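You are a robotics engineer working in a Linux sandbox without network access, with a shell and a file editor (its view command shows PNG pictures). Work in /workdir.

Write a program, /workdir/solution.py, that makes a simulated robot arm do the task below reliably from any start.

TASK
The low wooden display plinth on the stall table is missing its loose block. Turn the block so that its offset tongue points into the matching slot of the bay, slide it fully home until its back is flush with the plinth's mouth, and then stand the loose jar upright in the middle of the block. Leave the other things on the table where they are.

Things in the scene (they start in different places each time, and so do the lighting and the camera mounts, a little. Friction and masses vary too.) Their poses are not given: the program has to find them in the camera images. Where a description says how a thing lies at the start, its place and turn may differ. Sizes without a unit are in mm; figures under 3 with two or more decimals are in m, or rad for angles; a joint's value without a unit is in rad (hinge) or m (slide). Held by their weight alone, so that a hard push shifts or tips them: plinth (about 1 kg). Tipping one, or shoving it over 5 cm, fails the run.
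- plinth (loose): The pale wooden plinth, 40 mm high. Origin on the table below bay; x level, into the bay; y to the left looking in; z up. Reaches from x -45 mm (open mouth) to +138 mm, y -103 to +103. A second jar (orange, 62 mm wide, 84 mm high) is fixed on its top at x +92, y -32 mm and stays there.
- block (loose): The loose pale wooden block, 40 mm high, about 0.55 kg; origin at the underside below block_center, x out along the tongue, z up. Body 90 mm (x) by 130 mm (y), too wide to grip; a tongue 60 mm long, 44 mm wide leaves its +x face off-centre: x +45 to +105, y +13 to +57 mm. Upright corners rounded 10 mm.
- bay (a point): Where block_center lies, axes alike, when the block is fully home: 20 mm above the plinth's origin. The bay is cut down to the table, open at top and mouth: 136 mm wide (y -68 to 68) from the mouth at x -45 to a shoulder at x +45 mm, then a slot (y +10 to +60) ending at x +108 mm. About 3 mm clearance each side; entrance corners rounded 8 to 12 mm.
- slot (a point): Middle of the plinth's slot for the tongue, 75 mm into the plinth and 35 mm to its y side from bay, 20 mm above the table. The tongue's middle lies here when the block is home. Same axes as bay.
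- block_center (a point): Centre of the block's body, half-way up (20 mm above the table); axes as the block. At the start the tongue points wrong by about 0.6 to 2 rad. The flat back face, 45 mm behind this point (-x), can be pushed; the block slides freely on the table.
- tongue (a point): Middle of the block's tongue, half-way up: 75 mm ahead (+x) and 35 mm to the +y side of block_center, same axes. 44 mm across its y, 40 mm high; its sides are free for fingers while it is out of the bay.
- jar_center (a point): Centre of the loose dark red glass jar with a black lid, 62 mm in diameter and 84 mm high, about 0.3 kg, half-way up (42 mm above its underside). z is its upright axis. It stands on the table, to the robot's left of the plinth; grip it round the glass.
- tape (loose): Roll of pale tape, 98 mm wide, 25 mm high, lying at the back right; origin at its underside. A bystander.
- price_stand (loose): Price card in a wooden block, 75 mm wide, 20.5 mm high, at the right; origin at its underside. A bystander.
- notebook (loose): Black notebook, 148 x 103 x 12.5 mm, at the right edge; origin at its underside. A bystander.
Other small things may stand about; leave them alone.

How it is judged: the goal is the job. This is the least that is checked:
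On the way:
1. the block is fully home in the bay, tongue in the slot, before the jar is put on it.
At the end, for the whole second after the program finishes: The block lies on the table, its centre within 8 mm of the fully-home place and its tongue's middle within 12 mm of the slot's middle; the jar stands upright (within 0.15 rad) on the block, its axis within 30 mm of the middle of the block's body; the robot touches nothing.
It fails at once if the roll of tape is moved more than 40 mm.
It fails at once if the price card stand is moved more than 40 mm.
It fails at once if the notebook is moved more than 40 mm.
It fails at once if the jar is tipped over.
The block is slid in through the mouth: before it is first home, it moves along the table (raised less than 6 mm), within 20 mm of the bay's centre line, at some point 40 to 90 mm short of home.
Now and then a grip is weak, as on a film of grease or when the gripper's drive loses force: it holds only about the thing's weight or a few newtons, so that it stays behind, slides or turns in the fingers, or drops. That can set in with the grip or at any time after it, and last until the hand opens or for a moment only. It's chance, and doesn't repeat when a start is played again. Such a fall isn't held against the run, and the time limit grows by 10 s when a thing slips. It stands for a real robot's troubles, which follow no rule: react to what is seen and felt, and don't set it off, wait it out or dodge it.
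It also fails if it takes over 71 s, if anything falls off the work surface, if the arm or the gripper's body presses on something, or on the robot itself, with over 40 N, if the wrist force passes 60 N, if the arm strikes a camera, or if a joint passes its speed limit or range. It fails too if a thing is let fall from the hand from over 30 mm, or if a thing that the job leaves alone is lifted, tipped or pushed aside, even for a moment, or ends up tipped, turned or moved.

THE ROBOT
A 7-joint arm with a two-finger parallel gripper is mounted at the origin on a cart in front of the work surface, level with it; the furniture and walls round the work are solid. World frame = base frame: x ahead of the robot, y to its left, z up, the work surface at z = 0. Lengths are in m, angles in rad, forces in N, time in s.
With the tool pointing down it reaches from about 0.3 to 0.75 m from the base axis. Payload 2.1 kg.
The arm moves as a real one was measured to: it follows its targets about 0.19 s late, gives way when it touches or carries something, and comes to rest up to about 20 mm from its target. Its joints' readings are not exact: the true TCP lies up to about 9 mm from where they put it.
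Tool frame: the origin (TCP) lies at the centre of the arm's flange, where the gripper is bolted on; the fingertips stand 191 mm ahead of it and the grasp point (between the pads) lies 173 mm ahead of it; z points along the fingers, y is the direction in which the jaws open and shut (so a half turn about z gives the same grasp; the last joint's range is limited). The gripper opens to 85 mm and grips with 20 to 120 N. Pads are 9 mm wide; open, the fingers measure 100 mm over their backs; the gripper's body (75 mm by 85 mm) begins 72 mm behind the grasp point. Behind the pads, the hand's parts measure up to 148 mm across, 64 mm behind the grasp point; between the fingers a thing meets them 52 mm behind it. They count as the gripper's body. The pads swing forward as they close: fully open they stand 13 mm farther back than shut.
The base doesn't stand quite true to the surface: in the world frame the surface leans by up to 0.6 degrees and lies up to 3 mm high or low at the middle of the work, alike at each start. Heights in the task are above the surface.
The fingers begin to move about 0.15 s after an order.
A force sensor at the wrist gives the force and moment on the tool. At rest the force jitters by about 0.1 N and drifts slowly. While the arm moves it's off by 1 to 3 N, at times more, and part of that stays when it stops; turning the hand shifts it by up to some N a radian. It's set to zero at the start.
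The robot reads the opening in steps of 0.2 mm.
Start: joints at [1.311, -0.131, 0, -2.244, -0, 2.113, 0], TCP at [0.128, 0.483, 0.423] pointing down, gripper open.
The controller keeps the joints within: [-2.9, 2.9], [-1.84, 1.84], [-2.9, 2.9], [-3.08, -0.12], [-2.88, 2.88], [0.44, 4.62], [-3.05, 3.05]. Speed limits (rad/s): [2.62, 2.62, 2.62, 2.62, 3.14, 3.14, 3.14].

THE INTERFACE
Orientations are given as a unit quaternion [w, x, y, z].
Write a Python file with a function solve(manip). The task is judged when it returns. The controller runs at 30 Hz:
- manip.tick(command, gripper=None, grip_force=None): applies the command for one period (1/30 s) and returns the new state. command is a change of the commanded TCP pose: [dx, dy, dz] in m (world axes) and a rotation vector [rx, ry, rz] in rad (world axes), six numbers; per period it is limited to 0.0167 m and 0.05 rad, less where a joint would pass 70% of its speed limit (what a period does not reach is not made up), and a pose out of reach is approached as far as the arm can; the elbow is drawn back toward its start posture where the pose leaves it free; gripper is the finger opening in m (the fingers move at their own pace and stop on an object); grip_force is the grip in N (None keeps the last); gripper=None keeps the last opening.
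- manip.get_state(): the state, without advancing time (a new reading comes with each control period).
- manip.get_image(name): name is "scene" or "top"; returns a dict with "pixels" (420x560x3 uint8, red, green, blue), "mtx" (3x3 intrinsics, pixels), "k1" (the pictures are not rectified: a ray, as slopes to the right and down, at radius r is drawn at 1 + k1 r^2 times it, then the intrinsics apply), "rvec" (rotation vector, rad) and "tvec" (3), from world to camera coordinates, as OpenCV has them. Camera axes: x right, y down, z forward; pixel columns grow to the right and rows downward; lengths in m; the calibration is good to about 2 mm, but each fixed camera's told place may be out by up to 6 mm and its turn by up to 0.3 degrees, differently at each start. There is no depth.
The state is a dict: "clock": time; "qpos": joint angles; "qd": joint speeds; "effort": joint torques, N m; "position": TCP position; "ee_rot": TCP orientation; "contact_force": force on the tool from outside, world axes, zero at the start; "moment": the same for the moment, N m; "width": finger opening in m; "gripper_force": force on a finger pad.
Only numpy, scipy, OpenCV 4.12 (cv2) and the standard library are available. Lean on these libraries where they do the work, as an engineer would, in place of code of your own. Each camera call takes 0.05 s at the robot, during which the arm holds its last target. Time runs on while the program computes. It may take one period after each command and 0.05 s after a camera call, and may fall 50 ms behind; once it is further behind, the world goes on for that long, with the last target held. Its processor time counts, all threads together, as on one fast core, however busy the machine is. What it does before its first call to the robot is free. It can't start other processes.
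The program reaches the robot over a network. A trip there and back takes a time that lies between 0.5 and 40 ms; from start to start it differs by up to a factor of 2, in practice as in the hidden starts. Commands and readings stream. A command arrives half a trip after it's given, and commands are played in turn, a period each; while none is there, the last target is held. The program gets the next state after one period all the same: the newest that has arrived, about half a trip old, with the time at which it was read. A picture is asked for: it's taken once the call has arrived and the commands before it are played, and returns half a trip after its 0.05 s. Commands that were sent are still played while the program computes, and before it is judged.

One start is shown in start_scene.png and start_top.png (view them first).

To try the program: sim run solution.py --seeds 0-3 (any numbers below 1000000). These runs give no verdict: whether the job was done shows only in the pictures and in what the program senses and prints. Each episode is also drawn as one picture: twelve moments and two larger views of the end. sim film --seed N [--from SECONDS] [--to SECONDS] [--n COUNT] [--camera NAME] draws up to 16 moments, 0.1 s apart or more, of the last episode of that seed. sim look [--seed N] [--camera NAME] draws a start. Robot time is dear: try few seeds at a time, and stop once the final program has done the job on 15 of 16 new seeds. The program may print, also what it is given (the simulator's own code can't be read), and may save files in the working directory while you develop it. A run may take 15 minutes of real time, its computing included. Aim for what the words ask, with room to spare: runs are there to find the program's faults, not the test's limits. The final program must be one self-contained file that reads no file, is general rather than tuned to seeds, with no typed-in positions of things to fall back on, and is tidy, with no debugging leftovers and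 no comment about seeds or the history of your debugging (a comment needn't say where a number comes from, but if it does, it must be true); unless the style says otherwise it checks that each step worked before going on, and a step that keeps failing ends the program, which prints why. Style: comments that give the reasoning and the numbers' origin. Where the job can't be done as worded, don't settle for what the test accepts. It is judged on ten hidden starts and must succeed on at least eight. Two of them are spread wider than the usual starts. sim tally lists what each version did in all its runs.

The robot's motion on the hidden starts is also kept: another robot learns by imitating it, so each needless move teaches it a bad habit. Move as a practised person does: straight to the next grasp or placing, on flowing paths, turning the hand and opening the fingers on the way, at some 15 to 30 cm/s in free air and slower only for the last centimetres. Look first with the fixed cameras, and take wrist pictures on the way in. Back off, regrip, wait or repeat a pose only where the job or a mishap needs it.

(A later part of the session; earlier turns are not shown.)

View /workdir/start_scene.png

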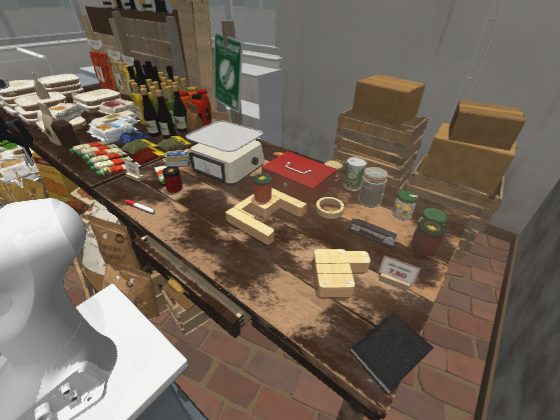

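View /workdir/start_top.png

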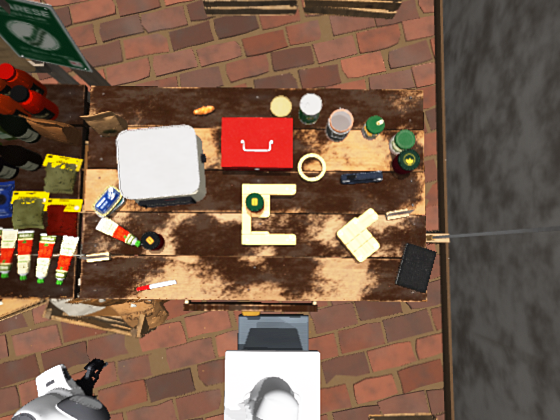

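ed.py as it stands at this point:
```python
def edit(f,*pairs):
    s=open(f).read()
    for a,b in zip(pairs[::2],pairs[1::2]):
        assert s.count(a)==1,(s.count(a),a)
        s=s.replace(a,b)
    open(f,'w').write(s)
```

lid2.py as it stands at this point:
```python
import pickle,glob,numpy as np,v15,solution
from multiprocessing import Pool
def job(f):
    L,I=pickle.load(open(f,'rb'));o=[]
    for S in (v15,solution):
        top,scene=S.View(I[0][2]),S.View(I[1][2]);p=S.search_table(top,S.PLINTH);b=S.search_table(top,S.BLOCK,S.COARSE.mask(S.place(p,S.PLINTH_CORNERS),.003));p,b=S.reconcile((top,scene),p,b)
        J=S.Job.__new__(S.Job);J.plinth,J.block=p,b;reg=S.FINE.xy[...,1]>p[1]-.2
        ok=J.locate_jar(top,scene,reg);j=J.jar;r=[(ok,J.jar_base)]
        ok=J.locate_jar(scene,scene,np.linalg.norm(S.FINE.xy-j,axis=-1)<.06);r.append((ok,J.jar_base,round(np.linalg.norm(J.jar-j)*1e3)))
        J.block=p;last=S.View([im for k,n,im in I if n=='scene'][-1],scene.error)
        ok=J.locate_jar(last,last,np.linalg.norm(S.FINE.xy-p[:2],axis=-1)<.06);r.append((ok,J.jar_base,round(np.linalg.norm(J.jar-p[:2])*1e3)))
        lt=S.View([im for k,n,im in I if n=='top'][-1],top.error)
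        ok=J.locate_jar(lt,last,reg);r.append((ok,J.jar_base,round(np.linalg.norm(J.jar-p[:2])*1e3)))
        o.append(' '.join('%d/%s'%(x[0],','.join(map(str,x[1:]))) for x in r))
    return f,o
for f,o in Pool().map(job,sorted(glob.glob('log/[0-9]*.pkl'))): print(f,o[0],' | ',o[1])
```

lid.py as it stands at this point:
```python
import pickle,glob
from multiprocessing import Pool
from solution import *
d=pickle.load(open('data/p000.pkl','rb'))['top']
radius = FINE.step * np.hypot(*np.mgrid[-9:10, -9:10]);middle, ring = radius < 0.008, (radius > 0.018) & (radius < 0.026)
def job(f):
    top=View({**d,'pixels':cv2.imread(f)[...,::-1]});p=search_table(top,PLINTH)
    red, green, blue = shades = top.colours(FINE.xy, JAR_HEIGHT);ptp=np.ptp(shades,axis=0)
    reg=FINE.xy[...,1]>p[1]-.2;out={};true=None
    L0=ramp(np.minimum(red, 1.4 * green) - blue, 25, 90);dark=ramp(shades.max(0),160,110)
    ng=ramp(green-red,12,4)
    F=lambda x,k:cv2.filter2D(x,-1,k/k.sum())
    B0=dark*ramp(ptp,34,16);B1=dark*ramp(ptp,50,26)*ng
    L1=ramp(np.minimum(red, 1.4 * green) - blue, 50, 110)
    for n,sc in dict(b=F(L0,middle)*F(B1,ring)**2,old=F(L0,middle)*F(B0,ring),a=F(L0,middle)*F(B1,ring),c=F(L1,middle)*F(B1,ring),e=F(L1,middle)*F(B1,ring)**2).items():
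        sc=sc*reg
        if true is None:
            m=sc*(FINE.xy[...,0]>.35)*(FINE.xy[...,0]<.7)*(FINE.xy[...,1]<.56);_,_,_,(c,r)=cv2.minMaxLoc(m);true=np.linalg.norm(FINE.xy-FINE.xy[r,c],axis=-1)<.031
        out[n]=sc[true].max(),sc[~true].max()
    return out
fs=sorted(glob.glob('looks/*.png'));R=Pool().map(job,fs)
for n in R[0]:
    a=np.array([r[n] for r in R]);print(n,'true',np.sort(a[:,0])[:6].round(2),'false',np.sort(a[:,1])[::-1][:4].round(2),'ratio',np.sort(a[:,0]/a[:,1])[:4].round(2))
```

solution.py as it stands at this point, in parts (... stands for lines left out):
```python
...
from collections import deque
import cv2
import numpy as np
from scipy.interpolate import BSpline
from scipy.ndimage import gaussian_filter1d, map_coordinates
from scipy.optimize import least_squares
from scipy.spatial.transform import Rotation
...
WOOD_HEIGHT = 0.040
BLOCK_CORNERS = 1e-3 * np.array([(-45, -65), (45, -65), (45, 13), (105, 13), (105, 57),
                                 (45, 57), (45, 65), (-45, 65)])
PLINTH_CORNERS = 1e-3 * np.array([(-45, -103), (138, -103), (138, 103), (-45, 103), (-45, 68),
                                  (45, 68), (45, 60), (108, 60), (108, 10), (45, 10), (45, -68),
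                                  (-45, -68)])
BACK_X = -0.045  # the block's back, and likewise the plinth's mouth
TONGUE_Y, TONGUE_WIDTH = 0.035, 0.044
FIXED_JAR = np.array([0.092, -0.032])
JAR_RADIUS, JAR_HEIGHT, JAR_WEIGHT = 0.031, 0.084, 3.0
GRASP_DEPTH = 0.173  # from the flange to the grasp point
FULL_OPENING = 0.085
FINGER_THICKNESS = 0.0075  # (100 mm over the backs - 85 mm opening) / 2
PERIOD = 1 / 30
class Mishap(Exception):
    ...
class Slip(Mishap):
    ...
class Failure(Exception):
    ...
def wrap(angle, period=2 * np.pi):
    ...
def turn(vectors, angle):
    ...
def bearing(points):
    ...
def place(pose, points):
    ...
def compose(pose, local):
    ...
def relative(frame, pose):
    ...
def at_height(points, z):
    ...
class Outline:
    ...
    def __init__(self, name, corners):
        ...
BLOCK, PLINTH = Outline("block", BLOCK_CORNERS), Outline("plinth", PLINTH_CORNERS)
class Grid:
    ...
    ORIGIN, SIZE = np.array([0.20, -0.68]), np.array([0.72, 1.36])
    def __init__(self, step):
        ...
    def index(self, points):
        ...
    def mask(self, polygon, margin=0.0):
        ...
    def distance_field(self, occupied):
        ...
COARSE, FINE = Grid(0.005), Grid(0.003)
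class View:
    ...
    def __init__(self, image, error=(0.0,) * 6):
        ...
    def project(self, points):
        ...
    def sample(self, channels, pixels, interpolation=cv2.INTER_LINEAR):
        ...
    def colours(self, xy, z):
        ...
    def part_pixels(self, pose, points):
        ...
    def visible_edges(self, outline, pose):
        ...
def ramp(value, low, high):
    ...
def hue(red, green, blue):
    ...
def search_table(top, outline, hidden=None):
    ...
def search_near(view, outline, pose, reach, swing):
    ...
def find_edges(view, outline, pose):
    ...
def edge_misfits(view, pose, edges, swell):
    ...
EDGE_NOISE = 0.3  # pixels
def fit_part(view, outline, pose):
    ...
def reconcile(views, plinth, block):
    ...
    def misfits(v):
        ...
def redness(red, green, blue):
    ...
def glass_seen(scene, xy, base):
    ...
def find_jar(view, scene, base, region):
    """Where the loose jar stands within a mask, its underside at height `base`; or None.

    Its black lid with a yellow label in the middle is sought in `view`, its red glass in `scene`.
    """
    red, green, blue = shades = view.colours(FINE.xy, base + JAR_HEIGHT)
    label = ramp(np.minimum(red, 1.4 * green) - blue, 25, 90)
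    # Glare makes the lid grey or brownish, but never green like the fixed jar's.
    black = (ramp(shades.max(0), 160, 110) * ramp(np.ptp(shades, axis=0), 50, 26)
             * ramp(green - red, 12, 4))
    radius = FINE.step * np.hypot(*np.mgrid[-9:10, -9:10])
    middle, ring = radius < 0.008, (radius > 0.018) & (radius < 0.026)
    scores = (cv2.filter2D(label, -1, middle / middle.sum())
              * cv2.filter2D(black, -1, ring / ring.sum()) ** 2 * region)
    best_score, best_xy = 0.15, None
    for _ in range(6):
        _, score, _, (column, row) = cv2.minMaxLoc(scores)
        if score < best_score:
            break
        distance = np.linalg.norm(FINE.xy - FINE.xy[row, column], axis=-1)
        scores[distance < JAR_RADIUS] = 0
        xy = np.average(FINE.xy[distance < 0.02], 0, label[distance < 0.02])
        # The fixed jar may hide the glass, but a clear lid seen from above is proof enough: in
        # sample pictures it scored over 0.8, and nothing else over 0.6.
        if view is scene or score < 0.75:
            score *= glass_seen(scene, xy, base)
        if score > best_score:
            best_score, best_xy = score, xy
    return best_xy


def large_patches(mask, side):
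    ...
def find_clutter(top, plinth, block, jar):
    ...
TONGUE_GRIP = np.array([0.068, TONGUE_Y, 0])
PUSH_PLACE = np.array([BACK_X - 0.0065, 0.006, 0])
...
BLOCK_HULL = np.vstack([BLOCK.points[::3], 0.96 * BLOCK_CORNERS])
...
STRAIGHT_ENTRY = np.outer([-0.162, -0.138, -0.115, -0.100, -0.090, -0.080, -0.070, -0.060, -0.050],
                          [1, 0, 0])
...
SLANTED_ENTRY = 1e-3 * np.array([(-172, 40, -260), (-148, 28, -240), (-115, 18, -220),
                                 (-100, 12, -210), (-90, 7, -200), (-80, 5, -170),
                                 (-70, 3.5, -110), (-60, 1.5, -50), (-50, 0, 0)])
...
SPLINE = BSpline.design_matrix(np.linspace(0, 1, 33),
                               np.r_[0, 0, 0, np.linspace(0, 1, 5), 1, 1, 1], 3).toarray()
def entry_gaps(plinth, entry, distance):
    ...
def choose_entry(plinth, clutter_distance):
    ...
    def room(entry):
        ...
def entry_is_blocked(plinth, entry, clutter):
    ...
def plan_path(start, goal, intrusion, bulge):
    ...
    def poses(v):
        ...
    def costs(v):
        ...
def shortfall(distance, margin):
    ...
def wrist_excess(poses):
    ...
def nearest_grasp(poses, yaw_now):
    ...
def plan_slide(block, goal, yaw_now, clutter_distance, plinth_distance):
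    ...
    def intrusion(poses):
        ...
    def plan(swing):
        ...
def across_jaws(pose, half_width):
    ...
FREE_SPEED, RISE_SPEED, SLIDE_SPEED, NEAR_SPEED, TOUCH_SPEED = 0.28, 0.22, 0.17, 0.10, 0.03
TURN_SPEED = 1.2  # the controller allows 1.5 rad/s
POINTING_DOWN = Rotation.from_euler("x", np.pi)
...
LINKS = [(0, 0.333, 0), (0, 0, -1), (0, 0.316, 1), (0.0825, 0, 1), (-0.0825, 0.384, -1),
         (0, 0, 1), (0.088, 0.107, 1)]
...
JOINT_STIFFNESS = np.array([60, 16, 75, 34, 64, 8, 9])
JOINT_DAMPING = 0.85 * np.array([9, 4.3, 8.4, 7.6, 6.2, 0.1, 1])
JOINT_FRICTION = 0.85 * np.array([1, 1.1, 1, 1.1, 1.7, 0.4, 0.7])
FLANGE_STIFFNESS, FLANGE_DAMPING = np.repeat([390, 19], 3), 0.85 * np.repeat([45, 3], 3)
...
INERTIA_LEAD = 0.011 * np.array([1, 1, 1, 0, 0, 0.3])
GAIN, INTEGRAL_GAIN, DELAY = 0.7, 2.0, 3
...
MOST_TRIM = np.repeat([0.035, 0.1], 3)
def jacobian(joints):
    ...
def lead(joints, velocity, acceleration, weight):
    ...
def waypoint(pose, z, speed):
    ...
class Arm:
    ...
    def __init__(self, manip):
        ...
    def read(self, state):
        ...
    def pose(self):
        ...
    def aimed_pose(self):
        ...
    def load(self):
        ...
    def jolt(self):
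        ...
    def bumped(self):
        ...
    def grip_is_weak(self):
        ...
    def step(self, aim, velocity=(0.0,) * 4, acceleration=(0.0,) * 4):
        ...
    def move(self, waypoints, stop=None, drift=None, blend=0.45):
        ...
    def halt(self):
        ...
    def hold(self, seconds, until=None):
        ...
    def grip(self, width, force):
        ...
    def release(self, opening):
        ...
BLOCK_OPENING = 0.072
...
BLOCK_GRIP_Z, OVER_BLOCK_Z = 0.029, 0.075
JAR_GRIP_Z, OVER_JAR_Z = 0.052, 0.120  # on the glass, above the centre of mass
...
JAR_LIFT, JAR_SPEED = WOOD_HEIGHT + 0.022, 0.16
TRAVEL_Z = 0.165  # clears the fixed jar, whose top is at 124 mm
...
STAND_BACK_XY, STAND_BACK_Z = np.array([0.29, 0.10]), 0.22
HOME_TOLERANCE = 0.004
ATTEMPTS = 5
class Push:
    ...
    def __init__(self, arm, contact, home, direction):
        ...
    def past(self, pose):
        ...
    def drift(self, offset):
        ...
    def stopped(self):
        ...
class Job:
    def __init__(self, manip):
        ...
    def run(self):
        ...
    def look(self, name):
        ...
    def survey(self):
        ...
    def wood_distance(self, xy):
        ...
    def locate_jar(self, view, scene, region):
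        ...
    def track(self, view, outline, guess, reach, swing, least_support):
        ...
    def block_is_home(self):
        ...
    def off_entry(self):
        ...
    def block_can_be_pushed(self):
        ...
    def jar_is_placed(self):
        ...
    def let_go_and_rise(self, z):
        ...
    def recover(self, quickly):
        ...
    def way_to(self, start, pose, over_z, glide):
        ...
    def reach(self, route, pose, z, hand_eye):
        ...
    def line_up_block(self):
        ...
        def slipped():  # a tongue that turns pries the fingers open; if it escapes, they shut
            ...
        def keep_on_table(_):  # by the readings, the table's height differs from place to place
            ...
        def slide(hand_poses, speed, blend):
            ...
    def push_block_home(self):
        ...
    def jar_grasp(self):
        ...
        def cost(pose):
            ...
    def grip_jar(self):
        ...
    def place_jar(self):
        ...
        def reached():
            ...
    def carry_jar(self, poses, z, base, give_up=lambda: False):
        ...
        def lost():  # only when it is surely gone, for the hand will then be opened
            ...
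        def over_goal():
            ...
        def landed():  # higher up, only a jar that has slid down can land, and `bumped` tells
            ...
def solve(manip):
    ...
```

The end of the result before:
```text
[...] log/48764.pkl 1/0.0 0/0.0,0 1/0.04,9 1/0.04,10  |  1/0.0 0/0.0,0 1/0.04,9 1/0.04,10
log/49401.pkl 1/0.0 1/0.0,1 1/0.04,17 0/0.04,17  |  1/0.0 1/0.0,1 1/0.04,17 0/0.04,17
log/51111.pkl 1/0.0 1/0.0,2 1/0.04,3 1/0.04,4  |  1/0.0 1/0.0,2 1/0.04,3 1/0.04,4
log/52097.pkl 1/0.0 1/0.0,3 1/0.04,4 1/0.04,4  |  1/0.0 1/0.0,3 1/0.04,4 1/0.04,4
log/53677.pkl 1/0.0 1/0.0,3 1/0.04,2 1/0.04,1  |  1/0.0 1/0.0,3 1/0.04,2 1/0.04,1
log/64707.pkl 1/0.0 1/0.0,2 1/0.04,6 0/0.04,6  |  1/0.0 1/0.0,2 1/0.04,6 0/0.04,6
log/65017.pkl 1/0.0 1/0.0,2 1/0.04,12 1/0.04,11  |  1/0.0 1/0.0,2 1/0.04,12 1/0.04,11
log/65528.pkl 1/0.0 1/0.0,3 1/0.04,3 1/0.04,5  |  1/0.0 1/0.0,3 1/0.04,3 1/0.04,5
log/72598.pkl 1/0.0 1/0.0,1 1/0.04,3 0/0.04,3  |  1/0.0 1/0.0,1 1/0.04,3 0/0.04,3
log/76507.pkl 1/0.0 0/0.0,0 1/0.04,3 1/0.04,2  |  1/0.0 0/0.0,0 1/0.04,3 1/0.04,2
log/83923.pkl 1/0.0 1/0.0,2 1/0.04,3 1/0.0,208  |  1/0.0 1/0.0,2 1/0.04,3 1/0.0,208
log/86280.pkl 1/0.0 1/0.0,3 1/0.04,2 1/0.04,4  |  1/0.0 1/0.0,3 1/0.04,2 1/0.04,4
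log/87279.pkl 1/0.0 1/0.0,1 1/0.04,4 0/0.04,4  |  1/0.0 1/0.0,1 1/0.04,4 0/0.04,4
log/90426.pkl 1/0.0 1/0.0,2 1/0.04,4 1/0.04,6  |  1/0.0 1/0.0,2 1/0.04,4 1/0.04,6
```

```bash
cd /workdir && python3 - <<'E'
import pickle
from solution import *
L,I=pickle.load(open('log/49401.pkl','rb'));top,scene=View(I[0][2]),View(I[1][2]);p=search_table(top,PLINTH);b=search_table(top,BLOCK,COARSE.mask(place(p,PLINTH_CORNERS),.003));p,b=reconcile((top,scene),p,b)
last=View([im for k,n,im in I if n=='scene'][-1],scene.error);lt=View([im for k,n,im in I if n=='top'][-1],top.error)
J=Job.__new__(Job);J.plinth=J.block=p
for base in (0,.04):
    xy=find_jar(lt,last,base,FINE.xy[...,1]>p[1]-.2);print(base,xy,p,xy is not None and (J.wood_distance(xy),glass_seen(last,xy,base)))
E
```

```text
0 None [0.58256211 0.11360178 2.33493705] False
0.04 None [0.58256211 0.11360178 2.33493705] False
```

```bash
cd /workdir && python3 - <<'E'
import pickle,cv2,numpy as np
L,I=pickle.load(open('log/49401.pkl','rb'));print([(k,n) for k,n,im in I],len(L),L[-1]['position'],L[-1]['qpos'])
cv2.imwrite('pics/a.png',cv2.resize([im for k,n,im in I if n=='top'][-1]['pixels'][...,::-1],None,fx=2,fy=2))
E
```

View /workdir/pics/a.png

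```text
[(0, 'top'), (0, 'scene'), (256, 'scene'), (273, 'scene'), (457, 'top'), (603, 'scene'), (603, 'scene'), (652, 'top')] 652 [0.28305945 0.10942978 0.39333391] [ 0.35006738 -0.76875548  0.01944376 -2.85678922  0.01371914  2.10022628
  1.18435154]
```

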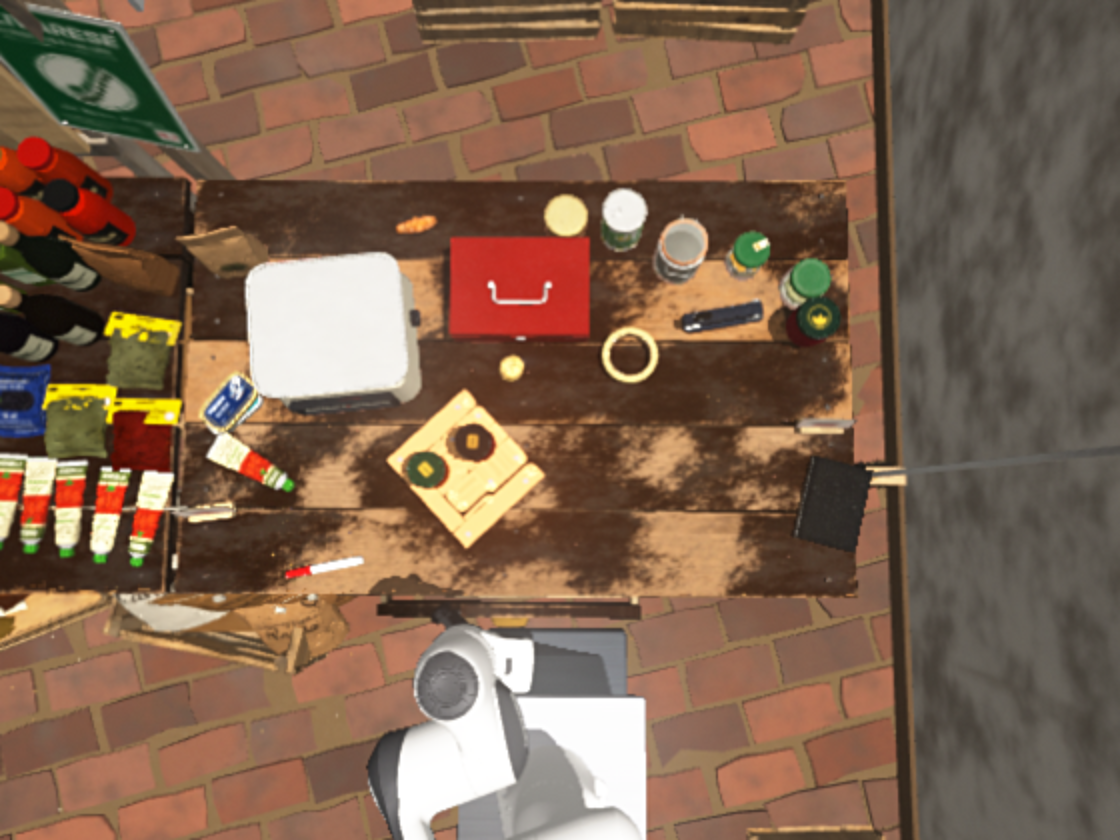

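```bash
cd /workdir && python3 - <<'E'
import pickle,glob
from solution import *
np.set_printoptions(precision=2,suppress=True,linewidth=200)
for tag in ('49401','04733','86280'):
  L,I=pickle.load(open(f'log/{tag}.pkl','rb'));top,scene=View(I[0][2]),View(I[1][2]);p=search_table(top,PLINTH);b=search_table(top,BLOCK,COARSE.mask(place(p,PLINTH_CORNERS),.003));p,b=reconcile((top,scene),p,b)
  last=View([im for k,n,im in I if n=='scene'][-1],scene.error);lt=View([im for k,n,im in I if n=='top'][-1],top.error)
  j=find_jar(last,last,.04,np.linalg.norm(FINE.xy-p[:2],axis=-1)<.06)
  R=lambda c,r:c+turn([r,0],np.linspace(0,6,12))[None]
  print(tag,'ring',np.median(lt.colours(R(j,.022),.124),(1,2)),'mid',lt.colours(R(j,.003),.124).mean((1,2)),'fixed',np.median(lt.colours(R(place(p,FIXED_JAR),.022),.124),(1,2)),glass_seen(last,j,.04))
E
```

```text
49401 ring [86.01 56.74 42.78] mid [227.86 164.    64.96] fixed [80.17 82.2  53.66] 0.9573142
04733 ring [62.45 43.03 33.92] mid [240.8  182.07  65.01] fixed [56.85 81.48 48.26] 1.0
86280 ring [53.97 41.5  34.04] mid [236.22 178.6   66.56] fixed [52.67 77.57 47.79] 0.94285715
```

```bash
cd /workdir && python3 - <<'E'
s=open('lid.py').read()
s=s.replace("    for n,sc in dict(b=","    B2=dark*ramp(ptp,70,45)*ng;B3=dark*ng;L2=ramp(np.minimum(red,1.4*green)-1.8*blue,10,50);L3=ramp(np.minimum(red,1.4*green)-2*blue,0,40)\n    for n,sc in dict(b=").replace("old=F(L0,middle)*F(B0,ring),a=F(L0,middle)*F(B1,ring),c=F(L1,middle)*F(B1,ring),e=F(L1,middle)*F(B1,ring)**2","b2=F(L0,middle)*F(B2,ring)**2,l2b2=F(L2,middle)*F(B2,ring)**2,l2b3=F(L2,middle)*F(B3,ring)**2,l3b2=F(L3,middle)*F(B2,ring)**2")
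open('lid.py','w').write(s)
E
python3 lid.py
```

```text
b true [0.84 0.87 0.94 0.96 0.97 1.  ] false [0.52 0.5  0.5  0.49] ratio [1.94 1.99 2.02 2.03]
b2 true [0.96 0.97 1.   1.   1.   1.  ] false [0.73 0.7  0.69 0.68] ratio [1.38 1.43 1.44 1.47]
l2b2 true [0.97 0.98 1.   1.   1.   1.  ] false [0.66 0.62 0.62 0.62] ratio [1.52 1.61 1.61 1.61]
l2b3 true [0.97 0.98 1.   1.   1.   1.  ] false [0.94 0.89 0.89 0.83] ratio [1.06 1.13 1.13 1.2 ]
l3b2 true [0.97 0.99 1.   1.   1.   1.  ] false [0.66 0.64 0.62 0.62] ratio [1.53 1.56 1.6  1.62]
```

```bash
cd /workdir && python3 - <<'E'
from ed import edit
edit('part_vision.py','''    label = ramp(np.minimum(red, 1.4 * green) - blue, 25, 90)
''','''    label = ramp(np.minimum(red, 1.4 * green) - 1.8 * blue, 10, 50)  # yellower than pale boards
''','ramp(np.ptp(shades, axis=0), 50, 26)','ramp(np.ptp(shades, axis=0), 70, 45)','scored over 0.8, and nothing else over 0.6.','scored over 0.9, and nothing else over 0.7.','score < 0.75:','score < 0.8:')
E
cat part_vision.py part_rest.py > solution.py; awk 'length>100' solution.py; python3 lid2.py | awk '{a=$2$3$4$5;b=$7$8$9$10; if(a!=b)print}'; sed -n '/^def find_jar/,/^def large_p/p' solution.py
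```

```text
log/04733.pkl 1/0.0 1/0.0,2 1/0.04,4 1/0.04,4  |  1/0.0 1/0.0,2 1/0.04,4 1/0.04,5
log/08653.pkl 1/0.0 1/0.0,1 1/0.04,3 0/0.04,3  |  1/0.0 1/0.0,2 1/0.04,3 0/0.04,3
log/10413.pkl 1/0.0 1/0.0,1 1/0.04,4 0/0.04,4  |  1/0.0 1/0.0,1 1/0.04,5 0/0.04,5
log/10859.pkl 1/0.0 1/0.0,3 1/0.04,5 0/0.04,5  |  1/0.0 1/0.0,3 0/0.0,370 0/0.0,370
log/22089.pkl 1/0.0 1/0.0,2 1/0.04,20 1/0.0,440  |  1/0.0 1/0.0,2 0/0.0,439 1/0.0,440
log/28578.pkl 1/0.0 1/0.0,1 1/0.04,17 1/0.04,17  |  1/0.0 1/0.0,2 1/0.04,17 1/0.04,17
log/30859.pkl 1/0.0 1/0.0,2 1/0.04,3 0/0.04,3  |  1/0.0 1/0.0,2 1/0.04,4 0/0.04,4
log/42184.pkl 1/0.0 1/0.0,2 1/0.04,4 1/0.04,2  |  1/0.0 1/0.0,2 0/0.0,273 1/0.04,2
log/48764.pkl 1/0.0 0/0.0,0 1/0.04,9 1/0.04,10  |  1/0.0 0/0.0,0 1/0.04,10 1/0.04,10
log/49401.pkl 1/0.0 1/0.0,1 1/0.04,17 0/0.04,17  |  1/0.0 1/0.0,1 0/0.0,213 1/0.04,19
log/51111.pkl 1/0.0 1/0.0,2 1/0.04,3 1/0.04,4  |  1/0.0 1/0.0,1 1/0.04,3 1/0.04,4
log/52097.pkl 1/0.0 1/0.0,3 1/0.04,4 1/0.04,4  |  1/0.0 1/0.0,3 0/0.0,313 1/0.04,4
log/53677.pkl 1/0.0 1/0.0,3 1/0.04,2 1/0.04,1  |  1/0.0 1/0.0,4 1/0.04,3 1/0.04,1
log/64707.pkl 1/0.0 1/0.0,2 1/0.04,6 0/0.04,6  |  1/0.0 1/0.0,1 1/0.04,7 0/0.04,7
log/65017.pkl 1/0.0 1/0.0,2 1/0.04,12 1/0.04,11  |  1/0.0 1/0.0,3 1/0.04,13 1/0.04,11
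log/72598.pkl 1/0.0 1/0.0,1 1/0.04,3 0/0.04,3  |  1/0.0 1/0.0,2 1/0.04,2 0/0.04,2
log/76507.pkl 1/0.0 0/0.0,0 1/0.04,3 1/0.04,2  |  1/0.0 0/0.0,0 1/0.04,4 1/0.04,3
log/86280.pkl 1/0.0 1/0.0,3 1/0.04,2 1/0.04,4  |  1/0.0 1/0.0,3 1/0.04,1 1/0.04,4
log/90426.pkl 1/0.0 1/0.0,2 1/0.04,4 1/0.04,6  |  1/0.0 1/0.0,2 0/0.0,344 1/0.04,6
def find_jar(view, scene, base, region):
    """Where the loose jar stands within a mask, its underside at height `base`; or None.

    Its black lid with a yellow label in the middle is sought in `view`, its red glass in `scene`.
    """
    red, green, blue = shades = view.colours(FINE.xy, base + JAR_HEIGHT)
    label = ramp(np.minimum(red, 1.4 * green) - 1.8 * blue, 10, 50)  # yellower than pale boards
    # Glare makes the lid grey or brownish, but never green like the fixed jar's.
    black = (ramp(shades.max(0), 160, 110) * ramp(np.ptp(shades, axis=0), 70, 45)
             * ramp(green - red, 12, 4))
    radius = FINE.step * np.hypot(*np.mgrid[-9:10, -9:10])
    middle, ring = radius < 0.008, (radius > 0.018) & (radius < 0.026)
    scores = (cv2.filter2D(label, -1, middle / middle.sum())
              * cv2.filter2D(black, -1, ring / ring.sum()) ** 2 * region)
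    best_score, best_xy = 0.15, None
    for _ in range(6):
        _, score, _, (column, row) = cv2.minMaxLoc(scores)
        if score < best_score:
            break
        distance = np.linalg.norm(FINE.xy - FINE.xy[row, column], axis=-1)
        scores[distance < JAR_RADIUS] = 0
        xy = np.average(FINE.xy[distance < 0.02], 0, label[distance < 0.02])
        # The fixed jar may hide the glass, but a clear lid seen from above is proof enough: in
        # sample pictures it scored over 0.9, and nothing else over 0.7.
        if view is scene or score < 0.8:
            score *= glass_seen(scene, xy, base)
        if score > best_score:
            best_score, best_xy = score, xy
    return best_xy


def large_patches(mask, side):
```

```bash
cd /workdir && python3 - <<'E'
from ed import edit
edit('part_vision.py','''    label = ramp(np.minimum(red, 1.4 * green) - 1.8 * blue, 10, 50)  # yellower than pale boards
''','''    label = ramp(np.minimum(red, 1.4 * green) - blue, 25, 90)
''','scored over 0.9, and nothing else over 0.7.','scored over 0.95, and nothing else over 0.75.','score < 0.8:','score < 0.85:')
E
cat part_vision.py part_rest.py > solution.py; awk 'length>100' solution.py; python3 lid2.py | awk '{a=$2$3$4$5;b=$7$8$9$10; if(a!=b)print}'
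```

```text
log/10859.pkl 1/0.0 1/0.0,3 1/0.04,5 0/0.04,5  |  1/0.0 1/0.0,3 1/0.04,5 1/0.0,234
log/49401.pkl 1/0.0 1/0.0,1 1/0.04,17 0/0.04,17  |  1/0.0 1/0.0,1 1/0.04,17 1/0.04,19
log/87279.pkl 1/0.0 1/0.0,1 1/0.04,4 0/0.04,4  |  1/0.0 1/0.0,1 1/0.04,4 1/0.0,267
```

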